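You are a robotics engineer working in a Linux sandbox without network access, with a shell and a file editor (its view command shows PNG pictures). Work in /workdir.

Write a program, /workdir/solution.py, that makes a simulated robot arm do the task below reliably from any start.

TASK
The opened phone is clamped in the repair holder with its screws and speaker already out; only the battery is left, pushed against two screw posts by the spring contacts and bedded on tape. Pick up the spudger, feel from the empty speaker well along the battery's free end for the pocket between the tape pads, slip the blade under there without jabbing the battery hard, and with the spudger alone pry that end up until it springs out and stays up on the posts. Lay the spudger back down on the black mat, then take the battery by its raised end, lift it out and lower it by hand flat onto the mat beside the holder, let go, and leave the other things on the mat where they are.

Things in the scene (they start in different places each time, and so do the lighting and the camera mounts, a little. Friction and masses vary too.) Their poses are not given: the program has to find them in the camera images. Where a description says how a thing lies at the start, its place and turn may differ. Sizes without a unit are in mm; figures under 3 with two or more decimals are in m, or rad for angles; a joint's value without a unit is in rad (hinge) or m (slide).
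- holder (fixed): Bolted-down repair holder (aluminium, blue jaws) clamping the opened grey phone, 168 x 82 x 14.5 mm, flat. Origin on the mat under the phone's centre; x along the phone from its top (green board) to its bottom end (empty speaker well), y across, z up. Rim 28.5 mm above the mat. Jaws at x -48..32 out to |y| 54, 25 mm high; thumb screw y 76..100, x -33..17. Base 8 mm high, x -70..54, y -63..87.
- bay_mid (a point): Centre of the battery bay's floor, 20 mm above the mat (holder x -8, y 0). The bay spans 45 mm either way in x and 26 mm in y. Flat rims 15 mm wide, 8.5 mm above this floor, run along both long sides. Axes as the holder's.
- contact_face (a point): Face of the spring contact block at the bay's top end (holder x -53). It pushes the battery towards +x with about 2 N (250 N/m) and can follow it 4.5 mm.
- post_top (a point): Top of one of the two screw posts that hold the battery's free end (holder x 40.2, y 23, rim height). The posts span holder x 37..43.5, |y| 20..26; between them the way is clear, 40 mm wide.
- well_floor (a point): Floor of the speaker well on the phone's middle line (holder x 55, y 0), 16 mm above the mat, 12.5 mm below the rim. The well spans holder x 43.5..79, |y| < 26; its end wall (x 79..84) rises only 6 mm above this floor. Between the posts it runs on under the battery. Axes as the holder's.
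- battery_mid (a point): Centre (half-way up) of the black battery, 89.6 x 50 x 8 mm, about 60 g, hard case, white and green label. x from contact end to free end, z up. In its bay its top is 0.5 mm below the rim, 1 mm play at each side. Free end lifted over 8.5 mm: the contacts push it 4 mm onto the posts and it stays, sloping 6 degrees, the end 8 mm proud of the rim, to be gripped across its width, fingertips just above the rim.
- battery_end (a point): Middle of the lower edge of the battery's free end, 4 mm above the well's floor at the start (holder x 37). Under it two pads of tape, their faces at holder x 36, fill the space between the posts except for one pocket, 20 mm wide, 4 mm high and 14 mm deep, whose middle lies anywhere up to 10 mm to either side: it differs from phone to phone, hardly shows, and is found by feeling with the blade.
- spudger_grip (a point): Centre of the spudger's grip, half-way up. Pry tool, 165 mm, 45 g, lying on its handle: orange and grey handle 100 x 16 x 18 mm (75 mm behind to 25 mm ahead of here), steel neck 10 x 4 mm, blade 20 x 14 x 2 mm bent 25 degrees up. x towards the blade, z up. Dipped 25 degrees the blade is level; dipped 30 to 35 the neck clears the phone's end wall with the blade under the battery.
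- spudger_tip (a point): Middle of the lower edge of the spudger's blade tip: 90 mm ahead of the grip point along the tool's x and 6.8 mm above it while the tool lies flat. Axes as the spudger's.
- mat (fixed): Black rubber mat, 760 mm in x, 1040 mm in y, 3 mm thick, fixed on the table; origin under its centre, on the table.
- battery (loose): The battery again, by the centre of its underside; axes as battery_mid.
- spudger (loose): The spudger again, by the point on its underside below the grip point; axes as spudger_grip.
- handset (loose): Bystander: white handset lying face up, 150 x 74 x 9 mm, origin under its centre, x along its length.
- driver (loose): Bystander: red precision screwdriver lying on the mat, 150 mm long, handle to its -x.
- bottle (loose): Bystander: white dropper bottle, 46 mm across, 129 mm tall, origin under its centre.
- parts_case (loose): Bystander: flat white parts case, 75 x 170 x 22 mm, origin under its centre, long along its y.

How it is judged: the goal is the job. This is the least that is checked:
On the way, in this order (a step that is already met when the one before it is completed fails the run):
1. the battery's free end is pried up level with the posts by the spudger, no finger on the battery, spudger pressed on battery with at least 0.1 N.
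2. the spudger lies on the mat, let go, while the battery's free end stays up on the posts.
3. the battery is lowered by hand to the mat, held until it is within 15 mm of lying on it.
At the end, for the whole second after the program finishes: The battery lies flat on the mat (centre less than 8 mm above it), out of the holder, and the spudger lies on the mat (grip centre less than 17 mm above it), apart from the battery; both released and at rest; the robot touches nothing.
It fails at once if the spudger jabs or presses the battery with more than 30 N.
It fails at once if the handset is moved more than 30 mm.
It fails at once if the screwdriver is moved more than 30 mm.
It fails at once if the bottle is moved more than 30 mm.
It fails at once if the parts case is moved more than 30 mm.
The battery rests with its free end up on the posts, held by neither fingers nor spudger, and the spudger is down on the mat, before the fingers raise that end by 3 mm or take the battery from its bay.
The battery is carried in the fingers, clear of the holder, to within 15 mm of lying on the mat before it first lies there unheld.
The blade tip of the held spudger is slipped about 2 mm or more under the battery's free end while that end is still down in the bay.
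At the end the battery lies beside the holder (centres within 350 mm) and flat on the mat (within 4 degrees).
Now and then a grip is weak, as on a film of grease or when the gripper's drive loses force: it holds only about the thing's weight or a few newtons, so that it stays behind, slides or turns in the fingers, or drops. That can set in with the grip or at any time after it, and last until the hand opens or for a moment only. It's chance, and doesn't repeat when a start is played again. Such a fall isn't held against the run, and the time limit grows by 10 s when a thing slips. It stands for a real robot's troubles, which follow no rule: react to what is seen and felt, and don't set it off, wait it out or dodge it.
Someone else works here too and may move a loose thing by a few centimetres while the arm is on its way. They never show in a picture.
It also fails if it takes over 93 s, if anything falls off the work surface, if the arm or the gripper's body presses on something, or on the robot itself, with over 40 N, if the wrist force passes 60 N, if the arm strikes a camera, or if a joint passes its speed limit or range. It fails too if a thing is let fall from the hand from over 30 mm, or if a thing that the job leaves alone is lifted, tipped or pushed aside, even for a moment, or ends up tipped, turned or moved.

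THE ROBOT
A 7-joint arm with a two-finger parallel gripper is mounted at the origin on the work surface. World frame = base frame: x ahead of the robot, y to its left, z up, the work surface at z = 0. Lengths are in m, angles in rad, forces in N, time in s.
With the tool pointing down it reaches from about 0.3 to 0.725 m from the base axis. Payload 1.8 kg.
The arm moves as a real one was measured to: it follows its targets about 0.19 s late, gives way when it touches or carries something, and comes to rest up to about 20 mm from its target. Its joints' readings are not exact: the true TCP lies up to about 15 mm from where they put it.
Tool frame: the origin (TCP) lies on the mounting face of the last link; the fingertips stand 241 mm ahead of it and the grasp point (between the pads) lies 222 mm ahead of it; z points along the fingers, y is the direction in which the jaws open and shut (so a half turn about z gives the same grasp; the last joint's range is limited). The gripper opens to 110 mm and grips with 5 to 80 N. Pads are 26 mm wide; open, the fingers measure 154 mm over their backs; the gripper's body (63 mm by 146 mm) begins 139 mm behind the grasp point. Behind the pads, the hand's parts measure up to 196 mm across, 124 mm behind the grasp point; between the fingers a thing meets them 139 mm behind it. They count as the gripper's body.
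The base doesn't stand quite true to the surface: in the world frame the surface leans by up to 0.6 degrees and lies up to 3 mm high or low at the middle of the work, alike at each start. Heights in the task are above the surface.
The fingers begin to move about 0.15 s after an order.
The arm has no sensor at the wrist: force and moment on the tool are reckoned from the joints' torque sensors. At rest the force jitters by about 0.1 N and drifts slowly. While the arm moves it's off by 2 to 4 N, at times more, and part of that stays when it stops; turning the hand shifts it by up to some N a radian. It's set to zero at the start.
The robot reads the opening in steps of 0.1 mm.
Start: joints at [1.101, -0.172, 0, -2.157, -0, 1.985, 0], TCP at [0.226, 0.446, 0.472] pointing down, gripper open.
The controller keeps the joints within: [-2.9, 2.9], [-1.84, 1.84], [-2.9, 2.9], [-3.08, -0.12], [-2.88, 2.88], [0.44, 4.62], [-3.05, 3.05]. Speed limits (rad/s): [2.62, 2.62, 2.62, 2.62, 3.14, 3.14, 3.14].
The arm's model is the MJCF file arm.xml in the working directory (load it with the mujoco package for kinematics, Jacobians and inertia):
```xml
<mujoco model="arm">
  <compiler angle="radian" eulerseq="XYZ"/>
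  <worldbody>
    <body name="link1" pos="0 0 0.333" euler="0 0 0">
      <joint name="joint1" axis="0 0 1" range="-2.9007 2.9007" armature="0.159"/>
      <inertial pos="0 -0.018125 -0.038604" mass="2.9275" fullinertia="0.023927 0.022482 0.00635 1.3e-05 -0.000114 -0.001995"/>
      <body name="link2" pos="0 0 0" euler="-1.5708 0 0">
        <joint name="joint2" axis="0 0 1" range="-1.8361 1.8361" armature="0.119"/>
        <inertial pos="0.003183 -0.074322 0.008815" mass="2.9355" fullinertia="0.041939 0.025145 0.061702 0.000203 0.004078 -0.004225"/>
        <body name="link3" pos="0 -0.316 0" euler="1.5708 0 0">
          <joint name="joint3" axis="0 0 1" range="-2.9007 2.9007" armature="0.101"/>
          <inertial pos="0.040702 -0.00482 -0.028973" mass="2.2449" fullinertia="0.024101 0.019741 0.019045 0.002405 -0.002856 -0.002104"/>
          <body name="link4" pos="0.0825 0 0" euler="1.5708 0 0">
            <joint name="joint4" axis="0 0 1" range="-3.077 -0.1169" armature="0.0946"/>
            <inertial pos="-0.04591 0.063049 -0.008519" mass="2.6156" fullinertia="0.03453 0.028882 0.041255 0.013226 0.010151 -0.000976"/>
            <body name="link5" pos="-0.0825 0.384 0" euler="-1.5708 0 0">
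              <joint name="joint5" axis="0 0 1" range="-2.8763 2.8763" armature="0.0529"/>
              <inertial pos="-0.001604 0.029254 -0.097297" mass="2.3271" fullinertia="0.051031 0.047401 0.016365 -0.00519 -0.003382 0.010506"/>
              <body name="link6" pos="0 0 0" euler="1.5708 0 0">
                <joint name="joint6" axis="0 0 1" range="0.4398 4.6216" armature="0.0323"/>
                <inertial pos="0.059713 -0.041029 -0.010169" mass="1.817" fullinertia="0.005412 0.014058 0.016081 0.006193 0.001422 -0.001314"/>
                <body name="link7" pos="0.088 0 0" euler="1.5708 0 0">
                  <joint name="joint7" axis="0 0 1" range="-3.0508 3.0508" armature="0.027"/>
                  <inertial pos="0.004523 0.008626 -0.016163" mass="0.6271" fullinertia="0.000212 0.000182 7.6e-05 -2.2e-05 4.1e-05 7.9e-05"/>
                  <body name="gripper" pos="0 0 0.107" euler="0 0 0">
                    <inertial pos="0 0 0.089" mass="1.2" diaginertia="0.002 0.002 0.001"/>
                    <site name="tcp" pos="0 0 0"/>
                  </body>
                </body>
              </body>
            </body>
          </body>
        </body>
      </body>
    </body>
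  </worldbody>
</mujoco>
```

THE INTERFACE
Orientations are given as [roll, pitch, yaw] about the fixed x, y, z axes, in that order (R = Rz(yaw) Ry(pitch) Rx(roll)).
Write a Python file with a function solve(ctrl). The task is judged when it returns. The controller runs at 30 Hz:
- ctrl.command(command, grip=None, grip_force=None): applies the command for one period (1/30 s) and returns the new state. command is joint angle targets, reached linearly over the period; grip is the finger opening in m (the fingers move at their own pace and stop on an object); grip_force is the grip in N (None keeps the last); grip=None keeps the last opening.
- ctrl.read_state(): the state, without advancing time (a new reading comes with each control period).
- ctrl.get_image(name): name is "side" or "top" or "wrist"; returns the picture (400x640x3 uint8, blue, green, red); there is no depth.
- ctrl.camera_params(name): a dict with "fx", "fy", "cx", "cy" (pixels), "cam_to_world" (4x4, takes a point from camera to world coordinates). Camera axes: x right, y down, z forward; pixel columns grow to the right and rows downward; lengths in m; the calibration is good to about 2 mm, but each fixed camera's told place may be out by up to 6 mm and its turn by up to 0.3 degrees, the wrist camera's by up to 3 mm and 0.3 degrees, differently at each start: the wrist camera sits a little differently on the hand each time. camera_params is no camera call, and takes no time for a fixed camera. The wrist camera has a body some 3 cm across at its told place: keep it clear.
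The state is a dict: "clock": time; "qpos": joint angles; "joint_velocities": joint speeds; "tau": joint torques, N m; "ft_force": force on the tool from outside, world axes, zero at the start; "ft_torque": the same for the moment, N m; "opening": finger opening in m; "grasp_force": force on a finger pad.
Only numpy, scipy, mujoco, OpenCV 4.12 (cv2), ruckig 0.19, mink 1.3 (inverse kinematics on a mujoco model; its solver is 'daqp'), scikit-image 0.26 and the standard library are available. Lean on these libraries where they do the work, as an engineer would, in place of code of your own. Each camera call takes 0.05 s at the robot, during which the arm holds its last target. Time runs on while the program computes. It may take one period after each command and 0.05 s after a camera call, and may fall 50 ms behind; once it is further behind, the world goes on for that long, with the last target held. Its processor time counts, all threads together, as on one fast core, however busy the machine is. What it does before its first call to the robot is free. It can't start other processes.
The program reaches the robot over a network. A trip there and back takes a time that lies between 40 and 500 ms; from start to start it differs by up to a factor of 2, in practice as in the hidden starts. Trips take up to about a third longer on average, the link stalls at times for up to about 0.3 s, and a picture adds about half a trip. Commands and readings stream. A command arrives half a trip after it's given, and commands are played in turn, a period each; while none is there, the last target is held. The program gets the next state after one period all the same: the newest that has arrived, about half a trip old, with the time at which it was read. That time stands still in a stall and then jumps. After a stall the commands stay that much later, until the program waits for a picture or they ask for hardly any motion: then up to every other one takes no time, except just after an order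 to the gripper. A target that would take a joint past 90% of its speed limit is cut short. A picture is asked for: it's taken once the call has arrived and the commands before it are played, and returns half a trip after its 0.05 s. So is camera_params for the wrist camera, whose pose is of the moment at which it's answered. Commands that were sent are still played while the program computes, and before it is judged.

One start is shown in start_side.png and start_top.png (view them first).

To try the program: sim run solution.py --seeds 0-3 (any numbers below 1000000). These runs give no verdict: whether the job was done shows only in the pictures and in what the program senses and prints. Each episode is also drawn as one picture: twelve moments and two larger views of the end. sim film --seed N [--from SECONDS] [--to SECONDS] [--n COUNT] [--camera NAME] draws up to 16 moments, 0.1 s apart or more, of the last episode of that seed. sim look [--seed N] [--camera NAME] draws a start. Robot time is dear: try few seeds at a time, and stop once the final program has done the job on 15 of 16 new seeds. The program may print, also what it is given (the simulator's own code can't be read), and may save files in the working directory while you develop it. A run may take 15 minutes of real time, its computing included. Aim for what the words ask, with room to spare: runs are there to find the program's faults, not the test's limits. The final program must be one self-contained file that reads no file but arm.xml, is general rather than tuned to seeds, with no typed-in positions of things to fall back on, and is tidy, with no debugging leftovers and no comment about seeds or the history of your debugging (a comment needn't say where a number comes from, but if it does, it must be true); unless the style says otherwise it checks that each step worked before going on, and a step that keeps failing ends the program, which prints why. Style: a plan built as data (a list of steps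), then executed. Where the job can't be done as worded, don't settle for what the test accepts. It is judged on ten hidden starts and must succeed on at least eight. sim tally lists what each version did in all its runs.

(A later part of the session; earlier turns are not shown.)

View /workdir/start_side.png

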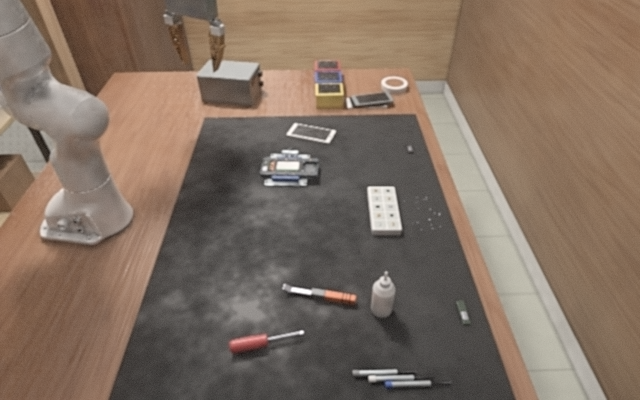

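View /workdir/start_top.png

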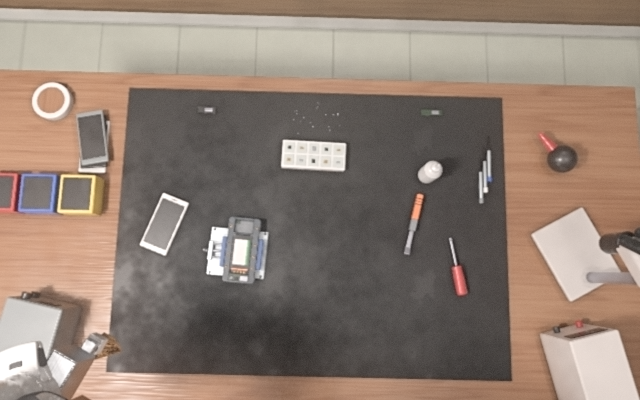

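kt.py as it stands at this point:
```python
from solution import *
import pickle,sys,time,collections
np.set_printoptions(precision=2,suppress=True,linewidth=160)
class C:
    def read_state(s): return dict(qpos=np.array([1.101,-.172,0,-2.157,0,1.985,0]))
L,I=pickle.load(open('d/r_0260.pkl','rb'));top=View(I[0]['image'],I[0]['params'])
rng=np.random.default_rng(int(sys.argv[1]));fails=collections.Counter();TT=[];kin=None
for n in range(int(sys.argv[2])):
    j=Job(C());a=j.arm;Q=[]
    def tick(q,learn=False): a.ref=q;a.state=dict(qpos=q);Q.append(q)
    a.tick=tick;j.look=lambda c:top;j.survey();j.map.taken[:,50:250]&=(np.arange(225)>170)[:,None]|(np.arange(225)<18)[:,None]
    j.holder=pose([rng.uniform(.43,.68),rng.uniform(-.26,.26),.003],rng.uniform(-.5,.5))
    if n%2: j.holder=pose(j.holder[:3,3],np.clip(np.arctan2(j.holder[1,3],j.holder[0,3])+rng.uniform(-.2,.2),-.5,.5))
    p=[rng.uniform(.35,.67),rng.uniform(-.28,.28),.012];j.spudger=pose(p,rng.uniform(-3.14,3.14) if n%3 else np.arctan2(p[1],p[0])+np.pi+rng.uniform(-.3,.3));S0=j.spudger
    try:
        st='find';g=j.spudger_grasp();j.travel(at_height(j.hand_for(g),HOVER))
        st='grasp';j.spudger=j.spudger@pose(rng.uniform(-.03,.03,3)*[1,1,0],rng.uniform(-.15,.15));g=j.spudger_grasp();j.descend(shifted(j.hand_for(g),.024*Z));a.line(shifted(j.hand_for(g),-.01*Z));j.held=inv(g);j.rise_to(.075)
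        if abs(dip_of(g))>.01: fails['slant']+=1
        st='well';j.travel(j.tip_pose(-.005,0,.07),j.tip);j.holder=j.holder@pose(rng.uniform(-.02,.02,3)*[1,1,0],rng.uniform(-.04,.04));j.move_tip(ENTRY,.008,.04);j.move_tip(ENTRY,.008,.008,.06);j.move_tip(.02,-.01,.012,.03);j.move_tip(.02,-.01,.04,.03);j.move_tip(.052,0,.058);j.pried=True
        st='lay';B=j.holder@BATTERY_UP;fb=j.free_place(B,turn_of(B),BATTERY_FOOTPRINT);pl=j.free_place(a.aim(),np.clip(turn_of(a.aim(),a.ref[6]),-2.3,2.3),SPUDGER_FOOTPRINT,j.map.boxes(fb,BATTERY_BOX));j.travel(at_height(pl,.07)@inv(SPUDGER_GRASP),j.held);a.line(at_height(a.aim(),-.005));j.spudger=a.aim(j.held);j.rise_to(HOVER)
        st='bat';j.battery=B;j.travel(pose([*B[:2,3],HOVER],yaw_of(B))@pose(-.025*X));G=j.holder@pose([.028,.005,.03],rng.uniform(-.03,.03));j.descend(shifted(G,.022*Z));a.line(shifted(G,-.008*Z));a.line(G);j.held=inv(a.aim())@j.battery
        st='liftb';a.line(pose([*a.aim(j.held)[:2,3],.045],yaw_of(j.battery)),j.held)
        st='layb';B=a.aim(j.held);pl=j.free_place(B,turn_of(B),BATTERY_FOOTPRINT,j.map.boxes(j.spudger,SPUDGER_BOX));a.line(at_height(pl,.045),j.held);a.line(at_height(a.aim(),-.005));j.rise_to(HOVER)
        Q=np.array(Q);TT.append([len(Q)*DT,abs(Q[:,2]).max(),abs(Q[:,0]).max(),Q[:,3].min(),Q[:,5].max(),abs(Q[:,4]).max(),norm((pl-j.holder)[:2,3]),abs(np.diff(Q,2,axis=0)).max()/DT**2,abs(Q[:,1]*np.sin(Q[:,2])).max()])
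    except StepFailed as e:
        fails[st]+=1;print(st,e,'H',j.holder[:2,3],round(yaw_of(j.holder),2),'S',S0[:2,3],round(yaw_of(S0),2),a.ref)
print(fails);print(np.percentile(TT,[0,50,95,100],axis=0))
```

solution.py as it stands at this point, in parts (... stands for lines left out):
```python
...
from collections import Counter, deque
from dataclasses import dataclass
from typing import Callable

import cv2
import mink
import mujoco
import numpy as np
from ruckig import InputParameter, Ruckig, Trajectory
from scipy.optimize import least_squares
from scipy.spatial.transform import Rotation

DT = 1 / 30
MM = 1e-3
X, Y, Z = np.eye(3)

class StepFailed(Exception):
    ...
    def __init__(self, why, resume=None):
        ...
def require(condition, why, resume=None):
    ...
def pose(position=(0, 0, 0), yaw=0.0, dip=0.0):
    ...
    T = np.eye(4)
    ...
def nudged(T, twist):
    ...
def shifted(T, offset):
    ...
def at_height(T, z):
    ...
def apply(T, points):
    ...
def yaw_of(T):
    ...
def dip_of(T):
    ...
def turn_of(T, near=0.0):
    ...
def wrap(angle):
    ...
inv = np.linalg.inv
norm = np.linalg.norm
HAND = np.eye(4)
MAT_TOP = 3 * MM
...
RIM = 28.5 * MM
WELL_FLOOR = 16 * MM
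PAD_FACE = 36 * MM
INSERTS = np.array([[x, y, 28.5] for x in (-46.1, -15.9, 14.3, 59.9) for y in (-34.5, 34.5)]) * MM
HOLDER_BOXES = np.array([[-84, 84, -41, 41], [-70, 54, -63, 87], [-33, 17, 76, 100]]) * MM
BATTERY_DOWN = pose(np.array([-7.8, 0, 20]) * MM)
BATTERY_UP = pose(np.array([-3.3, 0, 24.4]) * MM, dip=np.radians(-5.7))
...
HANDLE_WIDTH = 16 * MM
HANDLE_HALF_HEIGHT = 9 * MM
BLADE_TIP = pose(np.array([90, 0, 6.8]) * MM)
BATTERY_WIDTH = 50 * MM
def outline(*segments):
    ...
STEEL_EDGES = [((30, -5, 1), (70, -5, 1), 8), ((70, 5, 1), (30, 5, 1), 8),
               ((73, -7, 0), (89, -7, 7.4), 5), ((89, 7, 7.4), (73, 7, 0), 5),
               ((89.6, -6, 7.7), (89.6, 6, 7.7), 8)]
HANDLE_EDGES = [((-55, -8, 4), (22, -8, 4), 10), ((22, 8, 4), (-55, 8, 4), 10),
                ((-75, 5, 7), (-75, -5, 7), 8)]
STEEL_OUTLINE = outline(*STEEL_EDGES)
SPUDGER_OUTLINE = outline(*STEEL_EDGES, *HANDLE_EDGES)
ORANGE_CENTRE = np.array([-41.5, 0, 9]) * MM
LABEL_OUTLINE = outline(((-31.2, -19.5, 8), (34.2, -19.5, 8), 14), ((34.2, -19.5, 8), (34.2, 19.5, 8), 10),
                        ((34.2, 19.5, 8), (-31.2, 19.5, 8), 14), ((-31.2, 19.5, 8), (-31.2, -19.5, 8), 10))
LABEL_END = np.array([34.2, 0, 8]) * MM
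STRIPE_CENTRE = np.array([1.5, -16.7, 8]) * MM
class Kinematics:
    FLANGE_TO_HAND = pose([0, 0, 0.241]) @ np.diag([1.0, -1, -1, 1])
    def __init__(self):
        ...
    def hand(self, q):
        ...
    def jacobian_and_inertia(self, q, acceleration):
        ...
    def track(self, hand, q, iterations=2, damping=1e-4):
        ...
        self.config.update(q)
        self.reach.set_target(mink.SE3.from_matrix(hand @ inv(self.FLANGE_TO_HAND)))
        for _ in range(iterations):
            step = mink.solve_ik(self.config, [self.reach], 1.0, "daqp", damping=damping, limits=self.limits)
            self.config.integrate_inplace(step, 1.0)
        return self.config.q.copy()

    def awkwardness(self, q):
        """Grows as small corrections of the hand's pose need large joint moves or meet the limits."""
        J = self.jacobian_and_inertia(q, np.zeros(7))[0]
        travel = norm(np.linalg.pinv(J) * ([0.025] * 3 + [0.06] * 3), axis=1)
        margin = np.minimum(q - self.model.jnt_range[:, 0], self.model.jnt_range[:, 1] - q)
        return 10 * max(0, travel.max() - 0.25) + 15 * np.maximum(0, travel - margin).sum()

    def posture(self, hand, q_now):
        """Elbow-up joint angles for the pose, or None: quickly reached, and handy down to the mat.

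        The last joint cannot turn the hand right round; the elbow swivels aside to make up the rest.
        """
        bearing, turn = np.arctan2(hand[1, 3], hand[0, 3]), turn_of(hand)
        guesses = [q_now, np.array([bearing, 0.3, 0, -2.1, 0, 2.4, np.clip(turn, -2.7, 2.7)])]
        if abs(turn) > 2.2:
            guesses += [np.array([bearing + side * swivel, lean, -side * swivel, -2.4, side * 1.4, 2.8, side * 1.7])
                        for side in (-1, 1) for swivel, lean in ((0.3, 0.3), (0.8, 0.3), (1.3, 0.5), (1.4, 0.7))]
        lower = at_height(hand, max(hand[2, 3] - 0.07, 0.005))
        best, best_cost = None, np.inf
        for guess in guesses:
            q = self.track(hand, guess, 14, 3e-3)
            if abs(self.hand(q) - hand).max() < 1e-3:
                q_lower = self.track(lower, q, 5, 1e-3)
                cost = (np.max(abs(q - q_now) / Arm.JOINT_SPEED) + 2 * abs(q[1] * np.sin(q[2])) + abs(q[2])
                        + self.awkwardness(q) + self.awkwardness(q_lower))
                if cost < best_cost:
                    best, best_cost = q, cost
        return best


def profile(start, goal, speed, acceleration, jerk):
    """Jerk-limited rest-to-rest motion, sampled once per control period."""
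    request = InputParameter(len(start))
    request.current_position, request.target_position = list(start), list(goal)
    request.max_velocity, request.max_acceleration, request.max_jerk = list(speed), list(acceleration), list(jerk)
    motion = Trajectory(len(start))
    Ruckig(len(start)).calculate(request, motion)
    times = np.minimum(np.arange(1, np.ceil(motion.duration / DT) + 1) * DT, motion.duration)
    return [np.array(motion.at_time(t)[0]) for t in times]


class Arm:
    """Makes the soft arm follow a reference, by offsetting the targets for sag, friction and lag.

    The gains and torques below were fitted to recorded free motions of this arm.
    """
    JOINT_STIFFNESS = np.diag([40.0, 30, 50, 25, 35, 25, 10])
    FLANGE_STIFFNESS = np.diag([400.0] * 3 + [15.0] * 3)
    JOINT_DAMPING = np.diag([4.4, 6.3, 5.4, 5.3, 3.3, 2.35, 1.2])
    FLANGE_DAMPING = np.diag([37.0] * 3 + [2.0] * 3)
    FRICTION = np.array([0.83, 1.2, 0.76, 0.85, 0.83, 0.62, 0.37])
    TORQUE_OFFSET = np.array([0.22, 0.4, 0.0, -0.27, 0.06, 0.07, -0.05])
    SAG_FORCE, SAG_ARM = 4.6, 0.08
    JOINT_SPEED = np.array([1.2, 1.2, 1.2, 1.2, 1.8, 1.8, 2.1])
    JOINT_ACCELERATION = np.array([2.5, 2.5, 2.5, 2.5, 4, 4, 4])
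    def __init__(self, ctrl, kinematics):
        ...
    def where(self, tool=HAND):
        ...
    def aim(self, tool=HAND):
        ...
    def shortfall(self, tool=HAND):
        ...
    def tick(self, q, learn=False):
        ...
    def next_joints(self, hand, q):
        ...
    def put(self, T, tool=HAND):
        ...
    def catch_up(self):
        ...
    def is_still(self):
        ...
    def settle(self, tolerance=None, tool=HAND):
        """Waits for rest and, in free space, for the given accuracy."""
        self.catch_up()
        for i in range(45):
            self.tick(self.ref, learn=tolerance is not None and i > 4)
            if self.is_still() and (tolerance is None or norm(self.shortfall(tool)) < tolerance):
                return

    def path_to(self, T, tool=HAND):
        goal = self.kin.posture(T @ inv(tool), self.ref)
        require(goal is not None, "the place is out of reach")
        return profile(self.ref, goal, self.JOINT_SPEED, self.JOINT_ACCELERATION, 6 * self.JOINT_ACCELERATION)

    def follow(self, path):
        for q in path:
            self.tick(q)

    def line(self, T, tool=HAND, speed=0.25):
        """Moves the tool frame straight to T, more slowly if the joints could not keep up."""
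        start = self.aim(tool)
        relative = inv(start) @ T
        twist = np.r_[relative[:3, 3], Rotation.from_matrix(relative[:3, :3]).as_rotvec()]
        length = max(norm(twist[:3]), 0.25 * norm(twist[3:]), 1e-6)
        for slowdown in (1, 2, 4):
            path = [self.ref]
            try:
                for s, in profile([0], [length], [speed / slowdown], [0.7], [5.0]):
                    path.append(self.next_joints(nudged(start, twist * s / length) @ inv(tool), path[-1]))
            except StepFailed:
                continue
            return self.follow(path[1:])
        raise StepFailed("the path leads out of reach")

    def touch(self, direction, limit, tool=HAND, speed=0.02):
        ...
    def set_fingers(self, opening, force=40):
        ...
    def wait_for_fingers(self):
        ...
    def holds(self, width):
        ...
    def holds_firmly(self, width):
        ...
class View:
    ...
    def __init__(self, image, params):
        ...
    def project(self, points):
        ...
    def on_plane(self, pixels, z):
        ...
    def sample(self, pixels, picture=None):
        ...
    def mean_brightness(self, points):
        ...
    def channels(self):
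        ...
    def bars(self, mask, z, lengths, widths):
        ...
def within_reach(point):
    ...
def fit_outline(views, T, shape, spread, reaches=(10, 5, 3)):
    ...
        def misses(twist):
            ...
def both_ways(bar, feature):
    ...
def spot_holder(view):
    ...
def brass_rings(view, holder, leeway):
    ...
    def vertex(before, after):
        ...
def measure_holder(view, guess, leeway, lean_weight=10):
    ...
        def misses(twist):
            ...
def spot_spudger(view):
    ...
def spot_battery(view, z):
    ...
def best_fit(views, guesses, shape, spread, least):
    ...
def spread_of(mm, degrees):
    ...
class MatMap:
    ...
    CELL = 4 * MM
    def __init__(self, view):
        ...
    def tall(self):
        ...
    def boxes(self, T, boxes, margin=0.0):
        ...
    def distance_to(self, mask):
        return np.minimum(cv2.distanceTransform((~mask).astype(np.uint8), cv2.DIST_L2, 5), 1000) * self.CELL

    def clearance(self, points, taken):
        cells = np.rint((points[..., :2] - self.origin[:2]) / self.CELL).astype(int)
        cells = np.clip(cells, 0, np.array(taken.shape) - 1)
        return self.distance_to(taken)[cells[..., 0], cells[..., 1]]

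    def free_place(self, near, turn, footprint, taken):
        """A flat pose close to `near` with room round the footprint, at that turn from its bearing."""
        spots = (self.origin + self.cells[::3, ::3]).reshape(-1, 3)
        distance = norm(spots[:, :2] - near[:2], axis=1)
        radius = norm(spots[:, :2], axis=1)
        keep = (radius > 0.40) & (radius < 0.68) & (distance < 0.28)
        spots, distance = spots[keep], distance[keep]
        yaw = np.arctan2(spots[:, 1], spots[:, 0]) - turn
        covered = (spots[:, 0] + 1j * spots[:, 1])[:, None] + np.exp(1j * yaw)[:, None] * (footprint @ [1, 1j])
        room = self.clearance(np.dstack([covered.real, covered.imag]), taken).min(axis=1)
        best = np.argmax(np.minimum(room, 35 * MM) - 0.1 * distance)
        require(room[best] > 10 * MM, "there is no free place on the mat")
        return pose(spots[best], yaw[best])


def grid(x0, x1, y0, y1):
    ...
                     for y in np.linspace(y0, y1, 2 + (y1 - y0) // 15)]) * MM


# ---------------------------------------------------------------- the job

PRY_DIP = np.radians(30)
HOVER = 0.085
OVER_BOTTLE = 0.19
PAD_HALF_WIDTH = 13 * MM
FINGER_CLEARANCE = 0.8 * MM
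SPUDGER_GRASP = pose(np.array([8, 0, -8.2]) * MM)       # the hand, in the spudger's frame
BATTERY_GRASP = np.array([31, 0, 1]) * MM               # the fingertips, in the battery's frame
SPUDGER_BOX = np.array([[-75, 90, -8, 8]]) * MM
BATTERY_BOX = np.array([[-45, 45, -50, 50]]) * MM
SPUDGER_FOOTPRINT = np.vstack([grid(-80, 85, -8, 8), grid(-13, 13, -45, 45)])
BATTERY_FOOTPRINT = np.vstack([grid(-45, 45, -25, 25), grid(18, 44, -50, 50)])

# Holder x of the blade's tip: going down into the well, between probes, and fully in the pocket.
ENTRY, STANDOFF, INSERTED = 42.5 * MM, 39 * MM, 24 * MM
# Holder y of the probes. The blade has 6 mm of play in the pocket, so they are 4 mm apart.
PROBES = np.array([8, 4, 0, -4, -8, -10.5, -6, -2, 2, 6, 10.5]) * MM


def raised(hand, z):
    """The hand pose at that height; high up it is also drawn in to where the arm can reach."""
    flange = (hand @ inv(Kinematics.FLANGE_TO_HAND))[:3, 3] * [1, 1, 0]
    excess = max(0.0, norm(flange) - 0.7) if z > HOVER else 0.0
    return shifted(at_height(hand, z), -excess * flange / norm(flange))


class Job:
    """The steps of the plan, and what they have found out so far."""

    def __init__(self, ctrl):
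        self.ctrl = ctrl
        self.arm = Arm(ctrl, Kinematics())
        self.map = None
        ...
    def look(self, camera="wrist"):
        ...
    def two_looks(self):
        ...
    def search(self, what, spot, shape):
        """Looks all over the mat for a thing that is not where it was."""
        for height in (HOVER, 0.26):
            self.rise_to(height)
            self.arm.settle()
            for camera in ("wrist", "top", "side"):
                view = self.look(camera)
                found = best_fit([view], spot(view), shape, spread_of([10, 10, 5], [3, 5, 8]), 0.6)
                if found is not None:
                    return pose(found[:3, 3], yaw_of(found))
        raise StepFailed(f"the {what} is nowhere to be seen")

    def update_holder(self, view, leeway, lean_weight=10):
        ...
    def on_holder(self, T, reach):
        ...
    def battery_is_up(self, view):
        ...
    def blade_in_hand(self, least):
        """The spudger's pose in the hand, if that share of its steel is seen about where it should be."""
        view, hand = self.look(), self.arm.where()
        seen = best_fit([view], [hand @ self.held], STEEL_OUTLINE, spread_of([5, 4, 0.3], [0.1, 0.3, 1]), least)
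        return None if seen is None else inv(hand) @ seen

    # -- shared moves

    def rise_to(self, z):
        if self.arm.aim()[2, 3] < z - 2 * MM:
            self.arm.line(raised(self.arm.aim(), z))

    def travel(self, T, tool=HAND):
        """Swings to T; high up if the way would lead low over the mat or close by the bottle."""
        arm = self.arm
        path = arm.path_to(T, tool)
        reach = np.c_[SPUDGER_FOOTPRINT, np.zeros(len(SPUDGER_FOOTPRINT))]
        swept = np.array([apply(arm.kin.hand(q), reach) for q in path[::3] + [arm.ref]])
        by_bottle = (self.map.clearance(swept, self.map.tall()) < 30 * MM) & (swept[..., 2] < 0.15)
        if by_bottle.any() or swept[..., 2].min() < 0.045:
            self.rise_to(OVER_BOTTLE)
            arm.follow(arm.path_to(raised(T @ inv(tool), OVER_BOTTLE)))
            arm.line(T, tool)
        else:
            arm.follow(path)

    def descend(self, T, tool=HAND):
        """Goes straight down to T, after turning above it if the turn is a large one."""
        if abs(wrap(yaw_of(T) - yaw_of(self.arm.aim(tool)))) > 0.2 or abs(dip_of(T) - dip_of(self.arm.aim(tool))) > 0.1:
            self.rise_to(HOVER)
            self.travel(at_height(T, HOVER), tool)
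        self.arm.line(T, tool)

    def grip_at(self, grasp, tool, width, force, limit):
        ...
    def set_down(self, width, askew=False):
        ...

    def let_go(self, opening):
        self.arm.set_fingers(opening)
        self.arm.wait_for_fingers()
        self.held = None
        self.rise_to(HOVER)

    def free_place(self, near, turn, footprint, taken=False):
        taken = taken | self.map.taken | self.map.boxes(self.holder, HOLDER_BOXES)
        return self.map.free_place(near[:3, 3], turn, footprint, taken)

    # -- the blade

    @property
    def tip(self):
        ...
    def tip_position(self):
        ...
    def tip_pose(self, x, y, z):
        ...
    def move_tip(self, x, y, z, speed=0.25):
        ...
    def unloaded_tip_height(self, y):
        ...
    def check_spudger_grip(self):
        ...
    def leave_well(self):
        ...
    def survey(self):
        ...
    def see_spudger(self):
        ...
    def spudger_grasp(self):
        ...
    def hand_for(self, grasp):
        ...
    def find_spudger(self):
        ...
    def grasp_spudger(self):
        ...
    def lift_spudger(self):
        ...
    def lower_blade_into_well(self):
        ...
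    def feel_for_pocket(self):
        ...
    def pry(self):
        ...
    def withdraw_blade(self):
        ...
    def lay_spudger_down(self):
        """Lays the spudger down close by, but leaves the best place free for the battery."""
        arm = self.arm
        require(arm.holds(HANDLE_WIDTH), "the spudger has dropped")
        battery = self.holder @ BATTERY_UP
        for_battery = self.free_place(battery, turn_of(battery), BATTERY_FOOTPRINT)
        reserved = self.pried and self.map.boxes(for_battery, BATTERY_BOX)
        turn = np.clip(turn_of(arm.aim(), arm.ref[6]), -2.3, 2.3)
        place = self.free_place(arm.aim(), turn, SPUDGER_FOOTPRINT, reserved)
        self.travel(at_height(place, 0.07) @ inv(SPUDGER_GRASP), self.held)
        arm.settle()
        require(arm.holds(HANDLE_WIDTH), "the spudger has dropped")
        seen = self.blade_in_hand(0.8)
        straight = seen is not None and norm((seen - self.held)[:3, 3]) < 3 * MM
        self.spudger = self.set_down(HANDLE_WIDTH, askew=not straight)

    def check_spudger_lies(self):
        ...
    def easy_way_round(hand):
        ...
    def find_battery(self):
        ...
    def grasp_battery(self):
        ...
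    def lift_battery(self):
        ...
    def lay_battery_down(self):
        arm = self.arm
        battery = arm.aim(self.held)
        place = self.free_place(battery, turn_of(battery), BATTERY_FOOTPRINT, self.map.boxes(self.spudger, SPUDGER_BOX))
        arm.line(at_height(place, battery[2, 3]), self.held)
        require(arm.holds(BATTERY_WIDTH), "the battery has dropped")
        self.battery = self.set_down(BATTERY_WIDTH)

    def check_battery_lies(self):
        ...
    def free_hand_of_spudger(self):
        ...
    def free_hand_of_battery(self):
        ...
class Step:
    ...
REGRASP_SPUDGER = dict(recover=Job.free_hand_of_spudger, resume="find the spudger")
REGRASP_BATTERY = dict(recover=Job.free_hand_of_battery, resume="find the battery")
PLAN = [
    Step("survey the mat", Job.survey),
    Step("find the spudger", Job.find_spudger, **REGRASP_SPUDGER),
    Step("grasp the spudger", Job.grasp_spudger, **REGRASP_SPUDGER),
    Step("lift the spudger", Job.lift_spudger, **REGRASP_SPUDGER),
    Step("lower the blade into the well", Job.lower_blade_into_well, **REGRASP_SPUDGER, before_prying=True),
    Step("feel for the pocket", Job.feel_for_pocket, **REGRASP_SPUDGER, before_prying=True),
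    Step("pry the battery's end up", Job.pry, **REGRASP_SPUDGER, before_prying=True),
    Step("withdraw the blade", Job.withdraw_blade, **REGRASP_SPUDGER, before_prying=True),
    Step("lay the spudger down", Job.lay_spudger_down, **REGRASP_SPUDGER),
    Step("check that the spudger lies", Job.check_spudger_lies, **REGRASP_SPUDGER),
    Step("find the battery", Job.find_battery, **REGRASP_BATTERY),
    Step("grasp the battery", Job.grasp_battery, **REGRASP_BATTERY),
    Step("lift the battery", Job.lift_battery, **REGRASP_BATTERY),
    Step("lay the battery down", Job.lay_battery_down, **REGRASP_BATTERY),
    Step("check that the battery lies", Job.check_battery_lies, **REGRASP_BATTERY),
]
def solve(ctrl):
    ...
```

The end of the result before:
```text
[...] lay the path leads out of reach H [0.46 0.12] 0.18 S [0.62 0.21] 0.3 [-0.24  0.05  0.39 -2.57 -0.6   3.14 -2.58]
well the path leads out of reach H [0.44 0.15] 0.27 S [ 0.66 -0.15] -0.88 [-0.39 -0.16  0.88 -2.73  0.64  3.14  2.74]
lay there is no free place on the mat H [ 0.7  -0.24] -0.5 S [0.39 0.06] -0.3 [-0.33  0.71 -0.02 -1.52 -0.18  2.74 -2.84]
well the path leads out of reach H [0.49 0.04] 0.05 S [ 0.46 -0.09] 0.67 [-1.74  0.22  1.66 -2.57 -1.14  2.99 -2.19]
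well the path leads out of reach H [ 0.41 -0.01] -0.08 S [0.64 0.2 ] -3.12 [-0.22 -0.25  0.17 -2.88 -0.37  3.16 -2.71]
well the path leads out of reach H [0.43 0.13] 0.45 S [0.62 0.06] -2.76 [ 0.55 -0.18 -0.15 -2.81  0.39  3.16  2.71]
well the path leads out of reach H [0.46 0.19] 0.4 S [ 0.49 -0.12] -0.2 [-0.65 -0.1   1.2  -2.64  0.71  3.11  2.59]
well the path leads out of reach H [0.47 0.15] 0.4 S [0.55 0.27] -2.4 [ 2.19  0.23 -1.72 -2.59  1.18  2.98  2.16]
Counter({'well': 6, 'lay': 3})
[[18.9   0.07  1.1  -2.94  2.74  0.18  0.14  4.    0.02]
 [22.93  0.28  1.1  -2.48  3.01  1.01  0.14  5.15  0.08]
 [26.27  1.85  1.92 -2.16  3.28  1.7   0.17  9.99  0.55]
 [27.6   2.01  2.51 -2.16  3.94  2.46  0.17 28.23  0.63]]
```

```bash
cd /workdir; python - <<'E'
exec(open('ed.py').read())
between("    def awkwardness","    def posture(",'''    def awkwardness(self, q):
        """Grows near the joints' limits, and as the wrist straightens towards its singularity."""
        margin = np.minimum(q - self.model.jnt_range[:, 0], self.model.jnt_range[:, 1] - q)
        return 15 * np.maximum(0, 0.1 - margin).sum() + 12 * max(0, q[5] - 2.85)

''')
rep("if abs(turn) > 2.2:","if abs(turn) > 2.0:")
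save()
E
for s in 1 2 3 4; do OMP_NUM_THREADS=1 python kt.py $s 200 > k$s.txt & done; wait; cat k?.txt
```

```text
well the path leads out of reach H [ 0.44 -0.11] -0.08 S [0.38 0.07] -3.02 [ 0.5  -0.27 -0.97 -2.8  -0.7   3.12 -2.88]
well the path leads out of reach H [ 0.46 -0.11] -0.2 S [0.47 0.01] 1.73 [ 1.8   0.34 -1.86 -2.65  1.33  2.9   2.06]
well the path leads out of reach H [ 0.46 -0.21] -0.44 S [0.59 0.13] 2.4 [-0.1  -0.02 -0.38 -2.63 -0.39  3.13 -2.77]
lay the path leads out of reach H [ 0.53 -0.05] -0.12 S [0.52 0.17] 2.05 [-0.21  0.18  0.08 -2.4  -0.18  3.11 -2.98]
well the path leads out of reach H [ 0.46 -0.08] -0.42 S [0.6  0.21] -2.28 [-1.07 -0.25  1.06 -2.76  0.68  3.12  2.88]
Counter({'well': 4, 'lay': 1})
[[19.33  0.08  1.1  -2.87  2.69  0.25  0.14  4.    0.02]
 [24.03  0.53  1.1  -2.5   2.89  1.14  0.14  5.16  0.21]
 [25.81  1.91  1.93 -2.16  3.23  1.67  0.17  9.4   0.63]
 [27.67  2.07  2.48 -2.16  3.33  1.79  0.18 11.72  0.7 ]]
well the path leads out of reach H [ 0.47 -0.01] 0.13 S [0.55 0.11] 2.46 [ 0.54 -0.22 -0.73 -2.81 -0.57  3.15 -2.88]
lay the path leads out of reach H [ 0.47 -0.15] -0.35 S [ 0.41 -0.11] 2.03 [-0.54  0.1   0.17 -2.51 -0.44  3.13 -2.73]
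well the path leads out of reach H [0.48 0.14] 0.2 S [0.37 0.14] -0.85 [-1.67  0.24  1.76 -2.59 -1.21  2.96 -2.12]
well the path leads out of reach H [ 0.51 -0.14] -0.29 S [ 0.42 -0.14] -1.26 [-0.61 -0.03  0.37 -2.65  0.3   3.14  2.86]
well the path leads out of reach H [ 0.43 -0.02] -0.0 S [0.48 0.18] 0.2 [ 0.83 -0.02 -1.   -2.73 -0.67  3.26 -2.63]
lay there is no free place on the mat H [0.67 0.25] 0.14 S [ 0.45 -0.16] -2.29 [-0.04  0.71  0.45 -1.59 -0.79  2.66 -2.41]
well the path leads out of reach H [ 0.46 -0.04] -0.1 S [ 0.54 -0.05] -0.5 [-0.04 -0.19 -0.   -2.83  0.42  3.17  2.74]
well the path leads out of reach H [ 0.47 -0.23] -0.45 S [0.39 0.08] 0.99 [ 0.52 -0.05 -1.03 -2.63 -0.48  3.13 -2.74]
well the path leads out of reach H [0.47 0.03] 0.02 S [0.52 0.25] -2.56 [-0.16 -0.15  0.31 -2.79  0.38  3.16  2.87]
well the path leads out of reach H [ 0.5  -0.19] -0.36 S [0.48 0.04] 0.95 [ 0.27  0.02 -0.63 -2.59 -0.16  3.13 -2.96]
lay the path leads out of reach H [ 0.45 -0.08] -0.27 S [0.51 0.01] 3.02 [-0.91  0.02  0.62 -2.61 -0.69  3.15 -2.48]
well the path leads out of reach H [ 0.42 -0.04] 0.07 S [0.5  0.14] -1.72 [ 0.21 -0.24 -0.21 -2.87  0.41  3.16  2.64]
well the path leads out of reach H [0.45 0.2 ] 0.47 S [ 0.38 -0.07] -2.74 [ 0.17 -0.06  0.37 -2.68  0.43  3.14  2.76]
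lay the path leads out of reach H [ 0.46 -0.17] -0.4 S [0.38 0.03] 3.1 [-0.47  0.09  0.06 -2.52 -0.33  3.14 -2.83]
Counter({'well': 10, 'lay': 4})
[[19.3   0.07  1.1  -2.9   2.65  0.23  0.14  4.    0.02]
 [24.05  0.54  1.1  -2.51  2.9   1.1   0.14  5.07  0.18]
 [25.83  1.89  1.97 -2.16  3.24  1.65  0.16  9.63  0.64]
 [27.93  2.03  2.43 -2.16  3.35  1.93  0.17 14.69  0.69]]
well the path leads out of reach H [0.47 0.1 ] 0.16 S [ 0.36 -0.11] -1.57 [-0.42 -0.16  0.77 -2.75  0.59  3.14  2.77]
well the path leads out of reach H [ 0.47 -0.03] -0.02 S [0.46 0.15] -1.55 [-1.08  0.05  1.04 -2.69  0.29  3.25  2.82]
well the path leads out of reach H [ 0.44 -0.19] -0.5 S [ 0.43 -0.22] -1.28 [-2.41  0.28  1.8  -2.61 -1.24  2.95 -2.13]
lay there is no free place on the mat H [0.6  0.24] 0.2 S [0.64 0.25] -0.69 [-0.3   0.59  0.7  -1.87 -1.04  2.71 -2.24]
well the path leads out of reach H [ 0.43 -0.05] -0.3 S [0.36 0.11] -3.06 [-0.47 -0.21  0.23 -2.83 -0.47  3.15 -2.59]
well the path leads out of reach H [ 0.46 -0.06] -0.1 S [ 0.41 -0.04] 3.03 [ 0.   -0.21 -0.25 -2.84 -0.49  3.17 -2.77]
well the path leads out of reach H [0.44 0.24] 0.53 S [ 0.43 -0.26] -2.78 [-0.15  0.    0.65 -2.61  0.2   3.14  2.93]
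well the path leads out of reach H [0.45 0.22] 0.42 S [ 0.59 -0.24] -1.83 [-0.3  -0.1   0.84 -2.69  0.46  3.14  2.83]
well the path leads out of reach H [ 0.47 -0.2 ] -0.42 S [0.43 0.17] -2.94 [-0.03 -0.03 -0.42 -2.64 -0.28  3.14 -2.88]
Counter({'well': 8, 'lay': 1})
[[19.93  0.07  1.1  -2.89  2.58  0.25  0.14  4.    0.02]
 [24.07  0.52  1.1  -2.52  2.92  1.14  0.14  5.22  0.16]
 [25.93  1.92  2.03 -2.16  3.23  1.66  0.17  9.35  0.65]
 [28.4   2.09  2.4  -2.16  3.44  1.85  0.17 15.23  0.7 ]]
lay there is no free place on the mat H [0.6  0.22] 0.07 S [0.44 0.24] -0.05 [-0.02  0.46  0.34 -1.94 -0.79  2.81 -2.27]
lay the path leads out of reach H [0.46 0.12] 0.18 S [0.62 0.21] 0.3 [-0.24  0.05  0.39 -2.57 -0.6   3.14 -2.58]
well the path leads out of reach H [0.44 0.15] 0.27 S [ 0.66 -0.15] -0.88 [-0.39 -0.16  0.88 -2.73  0.64  3.14  2.74]
lay there is no free place on the mat H [ 0.7  -0.24] -0.5 S [0.39 0.06] -0.3 [-0.72  0.78  0.48 -1.48 -0.76  2.63 -2.51]
well the path leads out of reach H [ 0.45 -0.03] -0.08 S [ 0.42 -0.21] 1.15 [-0.66  0.01  0.43 -2.72 -0.63  3.27 -2.65]
well the path leads out of reach H [ 0.41 -0.01] -0.08 S [0.64 0.2 ] -3.12 [-0.22 -0.25  0.17 -2.88 -0.37  3.16 -2.71]
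well the path leads out of reach H [0.43 0.13] 0.45 S [0.62 0.06] -2.76 [ 0.55 -0.18 -0.16 -2.81  0.39  3.16  2.71]
well the path leads out of reach H [0.43 0.  ] -0.01 S [0.35 0.18] -1.24 [-0.05 -0.2   0.13 -2.84  0.45  3.17  2.76]
lay the path leads out of reach H [0.49 0.12] 0.2 S [ 0.43 -0.2 ] 1.36 [-0.06  0.12  0.23 -2.48 -0.42  3.12 -2.77]
well the path leads out of reach H [ 0.44 -0.02] -0.08 S [ 0.47 -0.15] 0.42 [-0.13 -0.24 -0.03 -2.88 -0.44  3.17 -2.74]
lay there is no free place on the mat H [0.61 0.21] 0.33 S [0.63 0.19] -0.16 [ 1.06  0.61 -0.74 -1.9   0.95  2.78  2.5 ]
well the path leads out of reach H [0.43 0.17] 0.39 S [0.41 0.04] -2.26 [ 0.3  -0.13  0.18 -2.76  0.44  3.16  2.76]
Counter({'well': 7, 'lay': 5})
[[19.3   0.06  1.1  -2.91  2.72  0.23  0.14  4.    0.02]
 [24.02  0.52  1.1  -2.54  2.91  1.11  0.14  5.21  0.19]
 [26.    1.96  2.08 -2.16  3.23  1.65  0.17  8.4   0.64]
 [28.87  2.1   2.48 -2.16  3.34  1.82  0.17 15.74  0.72]]
```

```bash
cd /workdir; python - <<'E'
exec(open('ed.py').read())
between("    def path_to(self","    def follow(",'''    def swing(self, start, goal):
        return profile(start, goal, self.JOINT_SPEED, self.JOINT_ACCELERATION, 6 * self.JOINT_ACCELERATION)

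''')
between("    def rise_to(self, z):","    def descend(",'''    def rise_to(self, z):
        if self.arm.aim()[2, 3] < z - 2 * MM:
            self.arm.line(at_height(self.arm.aim(), z))

    def travel(self, T, tool=HAND):
        """Swings to T; high up if the way would lead low over the mat or close by the bottle."""
        arm = self.arm
        goal = arm.kin.posture(T @ inv(tool), arm.ref)
        require(goal is not None, "the place is out of reach")
        path = arm.swing(arm.ref, goal)
        reach = np.c_[SPUDGER_FOOTPRINT, np.zeros(len(SPUDGER_FOOTPRINT))]
        swept = np.array([apply(arm.kin.hand(q), reach) for q in path[::3] + [arm.ref]])
        by_bottle = (self.map.clearance(swept, self.map.tall()) < 30 * MM) & (swept[..., 2] < 0.15)
        if by_bottle.any() or swept[..., 2].min() < 0.045:
            first, last = (arm.kin.raised(q, OVER_BOTTLE) for q in (arm.ref, goal))
            path = arm.swing(arm.ref, first) + arm.swing(first, last) + arm.swing(last, goal)
        arm.follow(path)

''')
between("def raised(hand, z):","class Job:","")
rep("    def awkwardness",'''    def raised(self, q, z):
        """Joint angles with the hand at least that high, as nearly straight above as comes easily."""
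        hand = self.hand(q)
        return self.track(at_height(hand, max(z, hand[2, 3])), q, 8, 1e-2)

    def awkwardness''')
rep('''        for height in (HOVER, 0.26):
            self.rise_to(height)
''','''        for height in (HOVER, 0.26):
            self.arm.follow(self.arm.swing(self.arm.ref, self.arm.kin.raised(self.arm.ref, height)))
''')
save()
s=open('kt.py').read()
s=s.replace("    try:\n","""    sw=a.swing;cnt=[]
    def swing(p,q):
        P=sw(p,q);H=np.array([a.kin.hand(x)[:3,3] for x in [p]+P]);cnt.append((st,H));return P
    a.swing=swing
    try:
""",1)
s=s.replace("        Q=np.array(Q);","""        for nm in('find','well','lay','bat'):
            c=[h for t,h in cnt if t==nm]
            if len(c)==4: fails['high '+nm]+=1;HI.append([c[2][:,2].min(),norm(c[1][:,:2]-c[1][0,:2],axis=1).max(),norm(c[3][:,:2]-c[3][-1,:2],axis=1).max(),c[0][:,2].min()])
        Q=np.array(Q);""").replace("TT=[];","TT=[];HI=[];")+"print(np.percentile(HI,[0,50,95,100],axis=0)*1e3)\n"
open('kt.py','w').write(s)
E
for s in 1 2 3 4; do OMP_NUM_THREADS=1 python kt.py $s 200 > k$s.txt & done; wait; cat k?.txt
```

```text
Counter({'high lay': 197, 'high well': 154, 'high find': 19, 'high bat': 3})
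[[19.6   0.05  1.1  -2.87  2.6   0.56  0.14  4.    0.01]
 [24.27  1.5   1.35 -2.5   2.78  1.48  0.14  4.98  0.55]
 [26.24  2.11  2.21 -2.16  2.94  1.7   0.17  6.67  0.73]
 [28.53  2.2   2.44 -2.16  3.09  1.76  0.19 10.64  0.81]]
[[-25.21   0.     2.86 -57.31]
 [ 96.51   7.83   5.53  20.75]
 [189.9   14.41  13.09  84.91]
 [190.    20.52  15.09  85.  ]]
lay there is no free place on the mat H [0.58 0.25] 0.16 S [0.53 0.13] -0.51 [-0.37  0.58  0.79 -1.93 -1.15  2.67 -2.1 ]
well the path leads out of reach H [ 0.45 -0.04] 0.08 S [ 0.66 -0.17] 0.3 [ 1.99  0.4  -1.87 -2.65  1.4   2.82  1.95]
lay there is no free place on the mat H [0.67 0.19] -0.29 S [0.49 0.07] 2.28 [ 0.28  0.56 -0.03 -1.72 -0.58  2.68 -2.13]
Counter({'high lay': 194, 'high well': 148, 'high find': 20, 'high bat': 6, 'lay': 2, 'well': 1})
[[19.93  0.07  1.1  -2.84  2.64  0.51  0.14  4.    0.01]
 [24.27  1.5   1.36 -2.5   2.78  1.47  0.14  4.96  0.55]
 [25.9   2.12  2.23 -2.16  2.91  1.73  0.16  6.37  0.72]
 [27.03  2.18  2.49 -2.16  3.03  1.81  0.17  8.17  0.82]]
[[-26.02   0.     2.63 -47.44]
 [100.06   7.69   5.31  20.69]
 [189.99  14.37  12.6   85.  ]
 [190.    18.43  15.05  85.  ]]
lay there is no free place on the mat H [0.64 0.25] -0.09 S [ 0.42 -0.23] 2.92 [ 0.01  0.58  0.37 -1.73 -0.87  2.64 -2.07]
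Counter({'high lay': 197, 'high well': 161, 'high find': 14, 'high bat': 6, 'lay': 1})
[[20.03  0.04  1.1  -2.88  2.65  0.52  0.14  4.    0.02]
 [24.43  1.48  1.37 -2.5   2.78  1.45  0.14  5.02  0.55]
 [25.83  2.12  2.24 -2.16  2.9   1.73  0.17  6.85  0.72]
 [27.63  2.19  2.46 -2.16  3.11  1.8   0.17  8.16  0.83]]
[[-31.27   0.     2.69 -51.9 ]
 [100.29   8.     5.46  23.1 ]
 [188.65  13.79  13.59  83.3 ]
 [190.    21.19  15.32  85.  ]]
lay there is no free place on the mat H [0.6  0.22] 0.07 S [0.44 0.24] -0.05 [-0.41  0.59  0.78 -1.9  -1.15  2.64 -2.08]
lay there is no free place on the mat H [0.65 0.25] -0.16 S [ 0.43 -0.1 ] -2.1 [ 0.03  0.62  0.35 -1.67 -0.86  2.59 -2.03]
Counter({'high lay': 196, 'high well': 152, 'high find': 10, 'lay': 2, 'high bat': 2})
[[20.47  0.14  1.1  -2.86  2.65  0.62  0.14  4.    0.02]
 [24.37  1.53  1.33 -2.47  2.78  1.5   0.14  4.98  0.54]
 [25.95  2.13  2.16 -2.16  2.92  1.72  0.17  6.74  0.73]
 [28.83  2.21  2.44 -2.16  3.09  1.82  0.17  8.96  0.8 ]]
[[-30.68   0.     2.63 -56.54]
 [ 92.15   8.05   5.7   17.88]
 [177.84  14.07  13.65  70.  ]
 [190.    22.39  15.55  85.  ]]
```

```bash
cd /workdir; python - <<'E'
exec(open('ed.py').read())
between("    def swing(self","    def follow(",'''    def swing(self, start, goal):
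        """Path between two postures, on which the hand keeps to an even arc round the base."""
        if abs(goal - start).max() < 1e-3:
            return []
        route = self.kin.arc(start, goal)
        rate = abs(route(np.linspace(0, 1, 60), 1)).max(axis=0) + 1e-6
        speed, acceleration = np.min(self.JOINT_SPEED / rate), np.min(self.JOINT_ACCELERATION / rate)
        return [route(s) for s in profile(1.0, speed, acceleration, 6 * acceleration)]

''')
rep("    def raised(self, q, z):",'''    def arc(self, start, goal):
        """Spline over 0..1: the straight way through the joints, corrected so that the hand's bearing,
        radius, height, yaw and tilt change evenly."""
        knots = np.linspace(0, 1, 16)
        joints = np.linspace(start, goal, len(knots))
        hands = [self.hand(q) for q in joints]
        yaws = np.unwrap([yaw_of(T) for T in hands])
        ends = [np.r_[np.arctan2(T[1, 3], T[0, 3]), norm(T[:2, 3]), T[2, 3], yaw,
                      Rotation.from_matrix((pose(yaw=-yaw) @ T)[:3, :3]).as_rotvec()]
                for T, yaw in ((hands[0], yaws[0]), (hands[-1], yaws[-1]))]
        for i, (bearing, radius, z, yaw, *tilt) in enumerate(np.linspace(*ends, len(knots))):
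            hand = nudged(pose([radius * np.cos(bearing), radius * np.sin(bearing), z], yaw), np.r_[0, 0, 0, tilt])
            joints[i] = self.track(hand, joints[i], 4, 4e-3)
        return CubicSpline(knots, joints)

    def raised(self, q, z):''')
rep("from scipy.optimize","from scipy.interpolate import CubicSpline\nfrom scipy.optimize")
between("def profile(","class Arm:",'''def profile(length, speed, acceleration, jerk):
    """Jerk-limited rest-to-rest motion over that length, sampled once per control period."""
    request = InputParameter(1)
    request.current_position, request.target_position = [0.0], [length]
    request.max_velocity, request.max_acceleration, request.max_jerk = [speed], [acceleration], [jerk]
    motion = Trajectory(1)
    Ruckig(1).calculate(request, motion)
    times = np.minimum(np.arange(1, np.ceil(motion.duration / DT) + 1) * DT, motion.duration)
    return [motion.at_time(t)[0][0] for t in times]


''')
rep("for s, in profile([0], [length], [speed / slowdown], [0.7], [5.0]):","for s in profile(length, speed / slowdown, 0.7, 5.0):")
rep('''            path = arm.swing(arm.ref, first) + arm.swing(first, last) + arm.swing(last, goal)
''','''            path = arm.swing(arm.ref, first) + arm.swing(first, last) + arm.swing(last, goal)
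''')
rep("keep = (radius > 0.40) & (radius < 0.68) & (distance < 0.28)","keep = (radius > 0.38) & (radius < 0.7) & (distance < reach)")
rep("def free_place(self, near, turn, footprint, taken):","def free_place(self, near, turn, footprint, taken, reach):")
rep('''    def free_place(self, near, turn, footprint, taken=False):
''','''    def free_place(self, near, turn, footprint, taken, reach):
''')
rep("near[:3, 3], turn, footprint, taken)","near[:3, 3], turn, footprint, taken, reach)")
rep("turn_of(battery), BATTERY_FOOTPRINT)","turn_of(battery), BATTERY_FOOTPRINT, False, BESIDE)")
rep("SPUDGER_FOOTPRINT, reserved)","SPUDGER_FOOTPRINT, reserved, 0.5)")
rep("        place = self.free_place(battery, turn_of(battery), BATTERY_FOOTPRINT, self.map.boxes(self.spudger, SPUDGER_BOX))\n","        taken = self.map.boxes(self.spudger, SPUDGER_BOX)\n        place = self.free_place(battery, turn_of(battery), BATTERY_FOOTPRINT, taken, BESIDE)\n")
rep("OVER_BOTTLE = 0.19\n","OVER_BOTTLE = 0.19\nBESIDE = 0.22\n")
save()
s=open('kt.py').read()
s=s.replace("BATTERY_FOOTPRINT);","BATTERY_FOOTPRINT,False,BESIDE);").replace("BATTERY_BOX));","BATTERY_BOX),.5);").replace("SPUDGER_BOX));","SPUDGER_BOX),BESIDE);")
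s=s.replace("            if len(c)==4:","            LO.append(c[0][:,2].min()-min(c[0][0,2],c[0][-1,2]))\n            if len(c)==4:").replace("HI=[];","HI=[];LO=[];")+"print(np.percentile(LO,[0,1,5,50])*1e3)\n"
s=s.replace("np.diff(Q,2,axis=0)).max()/DT**2,","np.diff(Q,2,axis=0)).max()/DT**2,abs(np.diff(Q,axis=0)/DT/Arm.JOINT_SPEED).max(),abs(Q[:,6]).max(),")
open('kt.py','w').write(s)
E
for s in 1 2 3 4; do OMP_NUM_THREADS=1 python kt.py $s 200 > k$s.txt & done; wait; cat k?.txt
```

```text
Counter({'high find': 26, 'high well': 18, 'high lay': 6, 'high bat': 1})
[[19.53  0.06  1.1  -2.87  2.6   0.56  0.14  4.    1.    2.3   0.02]
 [21.62  1.22  1.12 -2.5   2.79  1.48  0.14  5.    1.    2.63  0.53]
 [41.62  2.31  2.22 -2.16  2.94  1.7   0.17  6.78  1.01  3.04  0.73]
 [51.1   2.58  2.66 -2.16  3.09  1.76  0.17 10.64  1.03  3.08  0.81]]
[[-11.29   0.     0.    20.53]
 [190.     0.     0.    85.  ]
 [190.     0.01   0.04  85.  ]
 [190.     0.02   0.12  85.  ]]
[-54.47 -13.49  -0.     0.  ]
Counter({'high find': 18, 'high well': 13, 'high lay': 6, 'high bat': 1})
[[19.63  0.1   1.1  -2.85  2.64  0.47  0.14  4.07  1.    2.3   0.02]
 [21.53  0.93  1.1  -2.49  2.8   1.38  0.14  5.01  1.    2.52  0.5 ]
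 [38.6   2.25  2.2  -2.16  2.91  1.72  0.16  6.42  1.01  2.99  0.73]
 [46.    2.4   2.57 -2.16  3.03  1.81  0.17  8.76  1.03  3.07  0.82]]
[[  5.02   0.     0.    45.94]
 [189.98   0.     0.01  78.39]
 [190.     0.01   0.03  85.  ]
 [190.     0.03   0.05  85.  ]]
[-29.06  -8.     0.     0.  ]
Counter({'high find': 23, 'high well': 11, 'high lay': 5, 'high bat': 4})
[[19.57  0.06  1.1  -2.92  2.65  0.57  0.14  4.    1.    2.3   0.02]
 [21.72  1.22  1.15 -2.49  2.8   1.44  0.14  5.08  1.    2.58  0.51]
 [35.44  2.16  2.17 -2.16  2.9   1.73  0.16  7.09  1.01  2.99  0.73]
 [47.73  2.42  2.51 -2.16  3.11  1.8   0.17  8.53  1.03  3.07  0.83]]
[[  7.35   0.     0.    40.71]
 [190.     0.     0.    85.  ]
 [190.     0.01   0.03  85.  ]
 [190.     0.57   0.07  85.  ]]
[-34.29  -9.14   0.     0.  ]
Counter({'high find': 19, 'high well': 18, 'high bat': 2, 'high lay': 2})
[[19.5   0.11  1.1  -2.92  2.58  0.53  0.14  4.    1.    2.3   0.02]
 [21.5   1.22  1.15 -2.49  2.8   1.46  0.14  4.99  1.    2.61  0.52]
 [41.98  2.3   2.28 -2.16  2.9   1.74  0.17  6.39  1.01  3.03  0.73]
 [52.43  2.53  2.71 -2.16  3.05  1.77  0.17  9.78  1.03  3.07  0.84]]
[[ -6.19   0.     0.    41.44]
 [189.99   0.     0.01  85.  ]
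 [190.     0.01   0.02  85.  ]
 [190.     0.02   0.13  85.  ]]
[-33.56 -16.58  -0.     0.  ]
```

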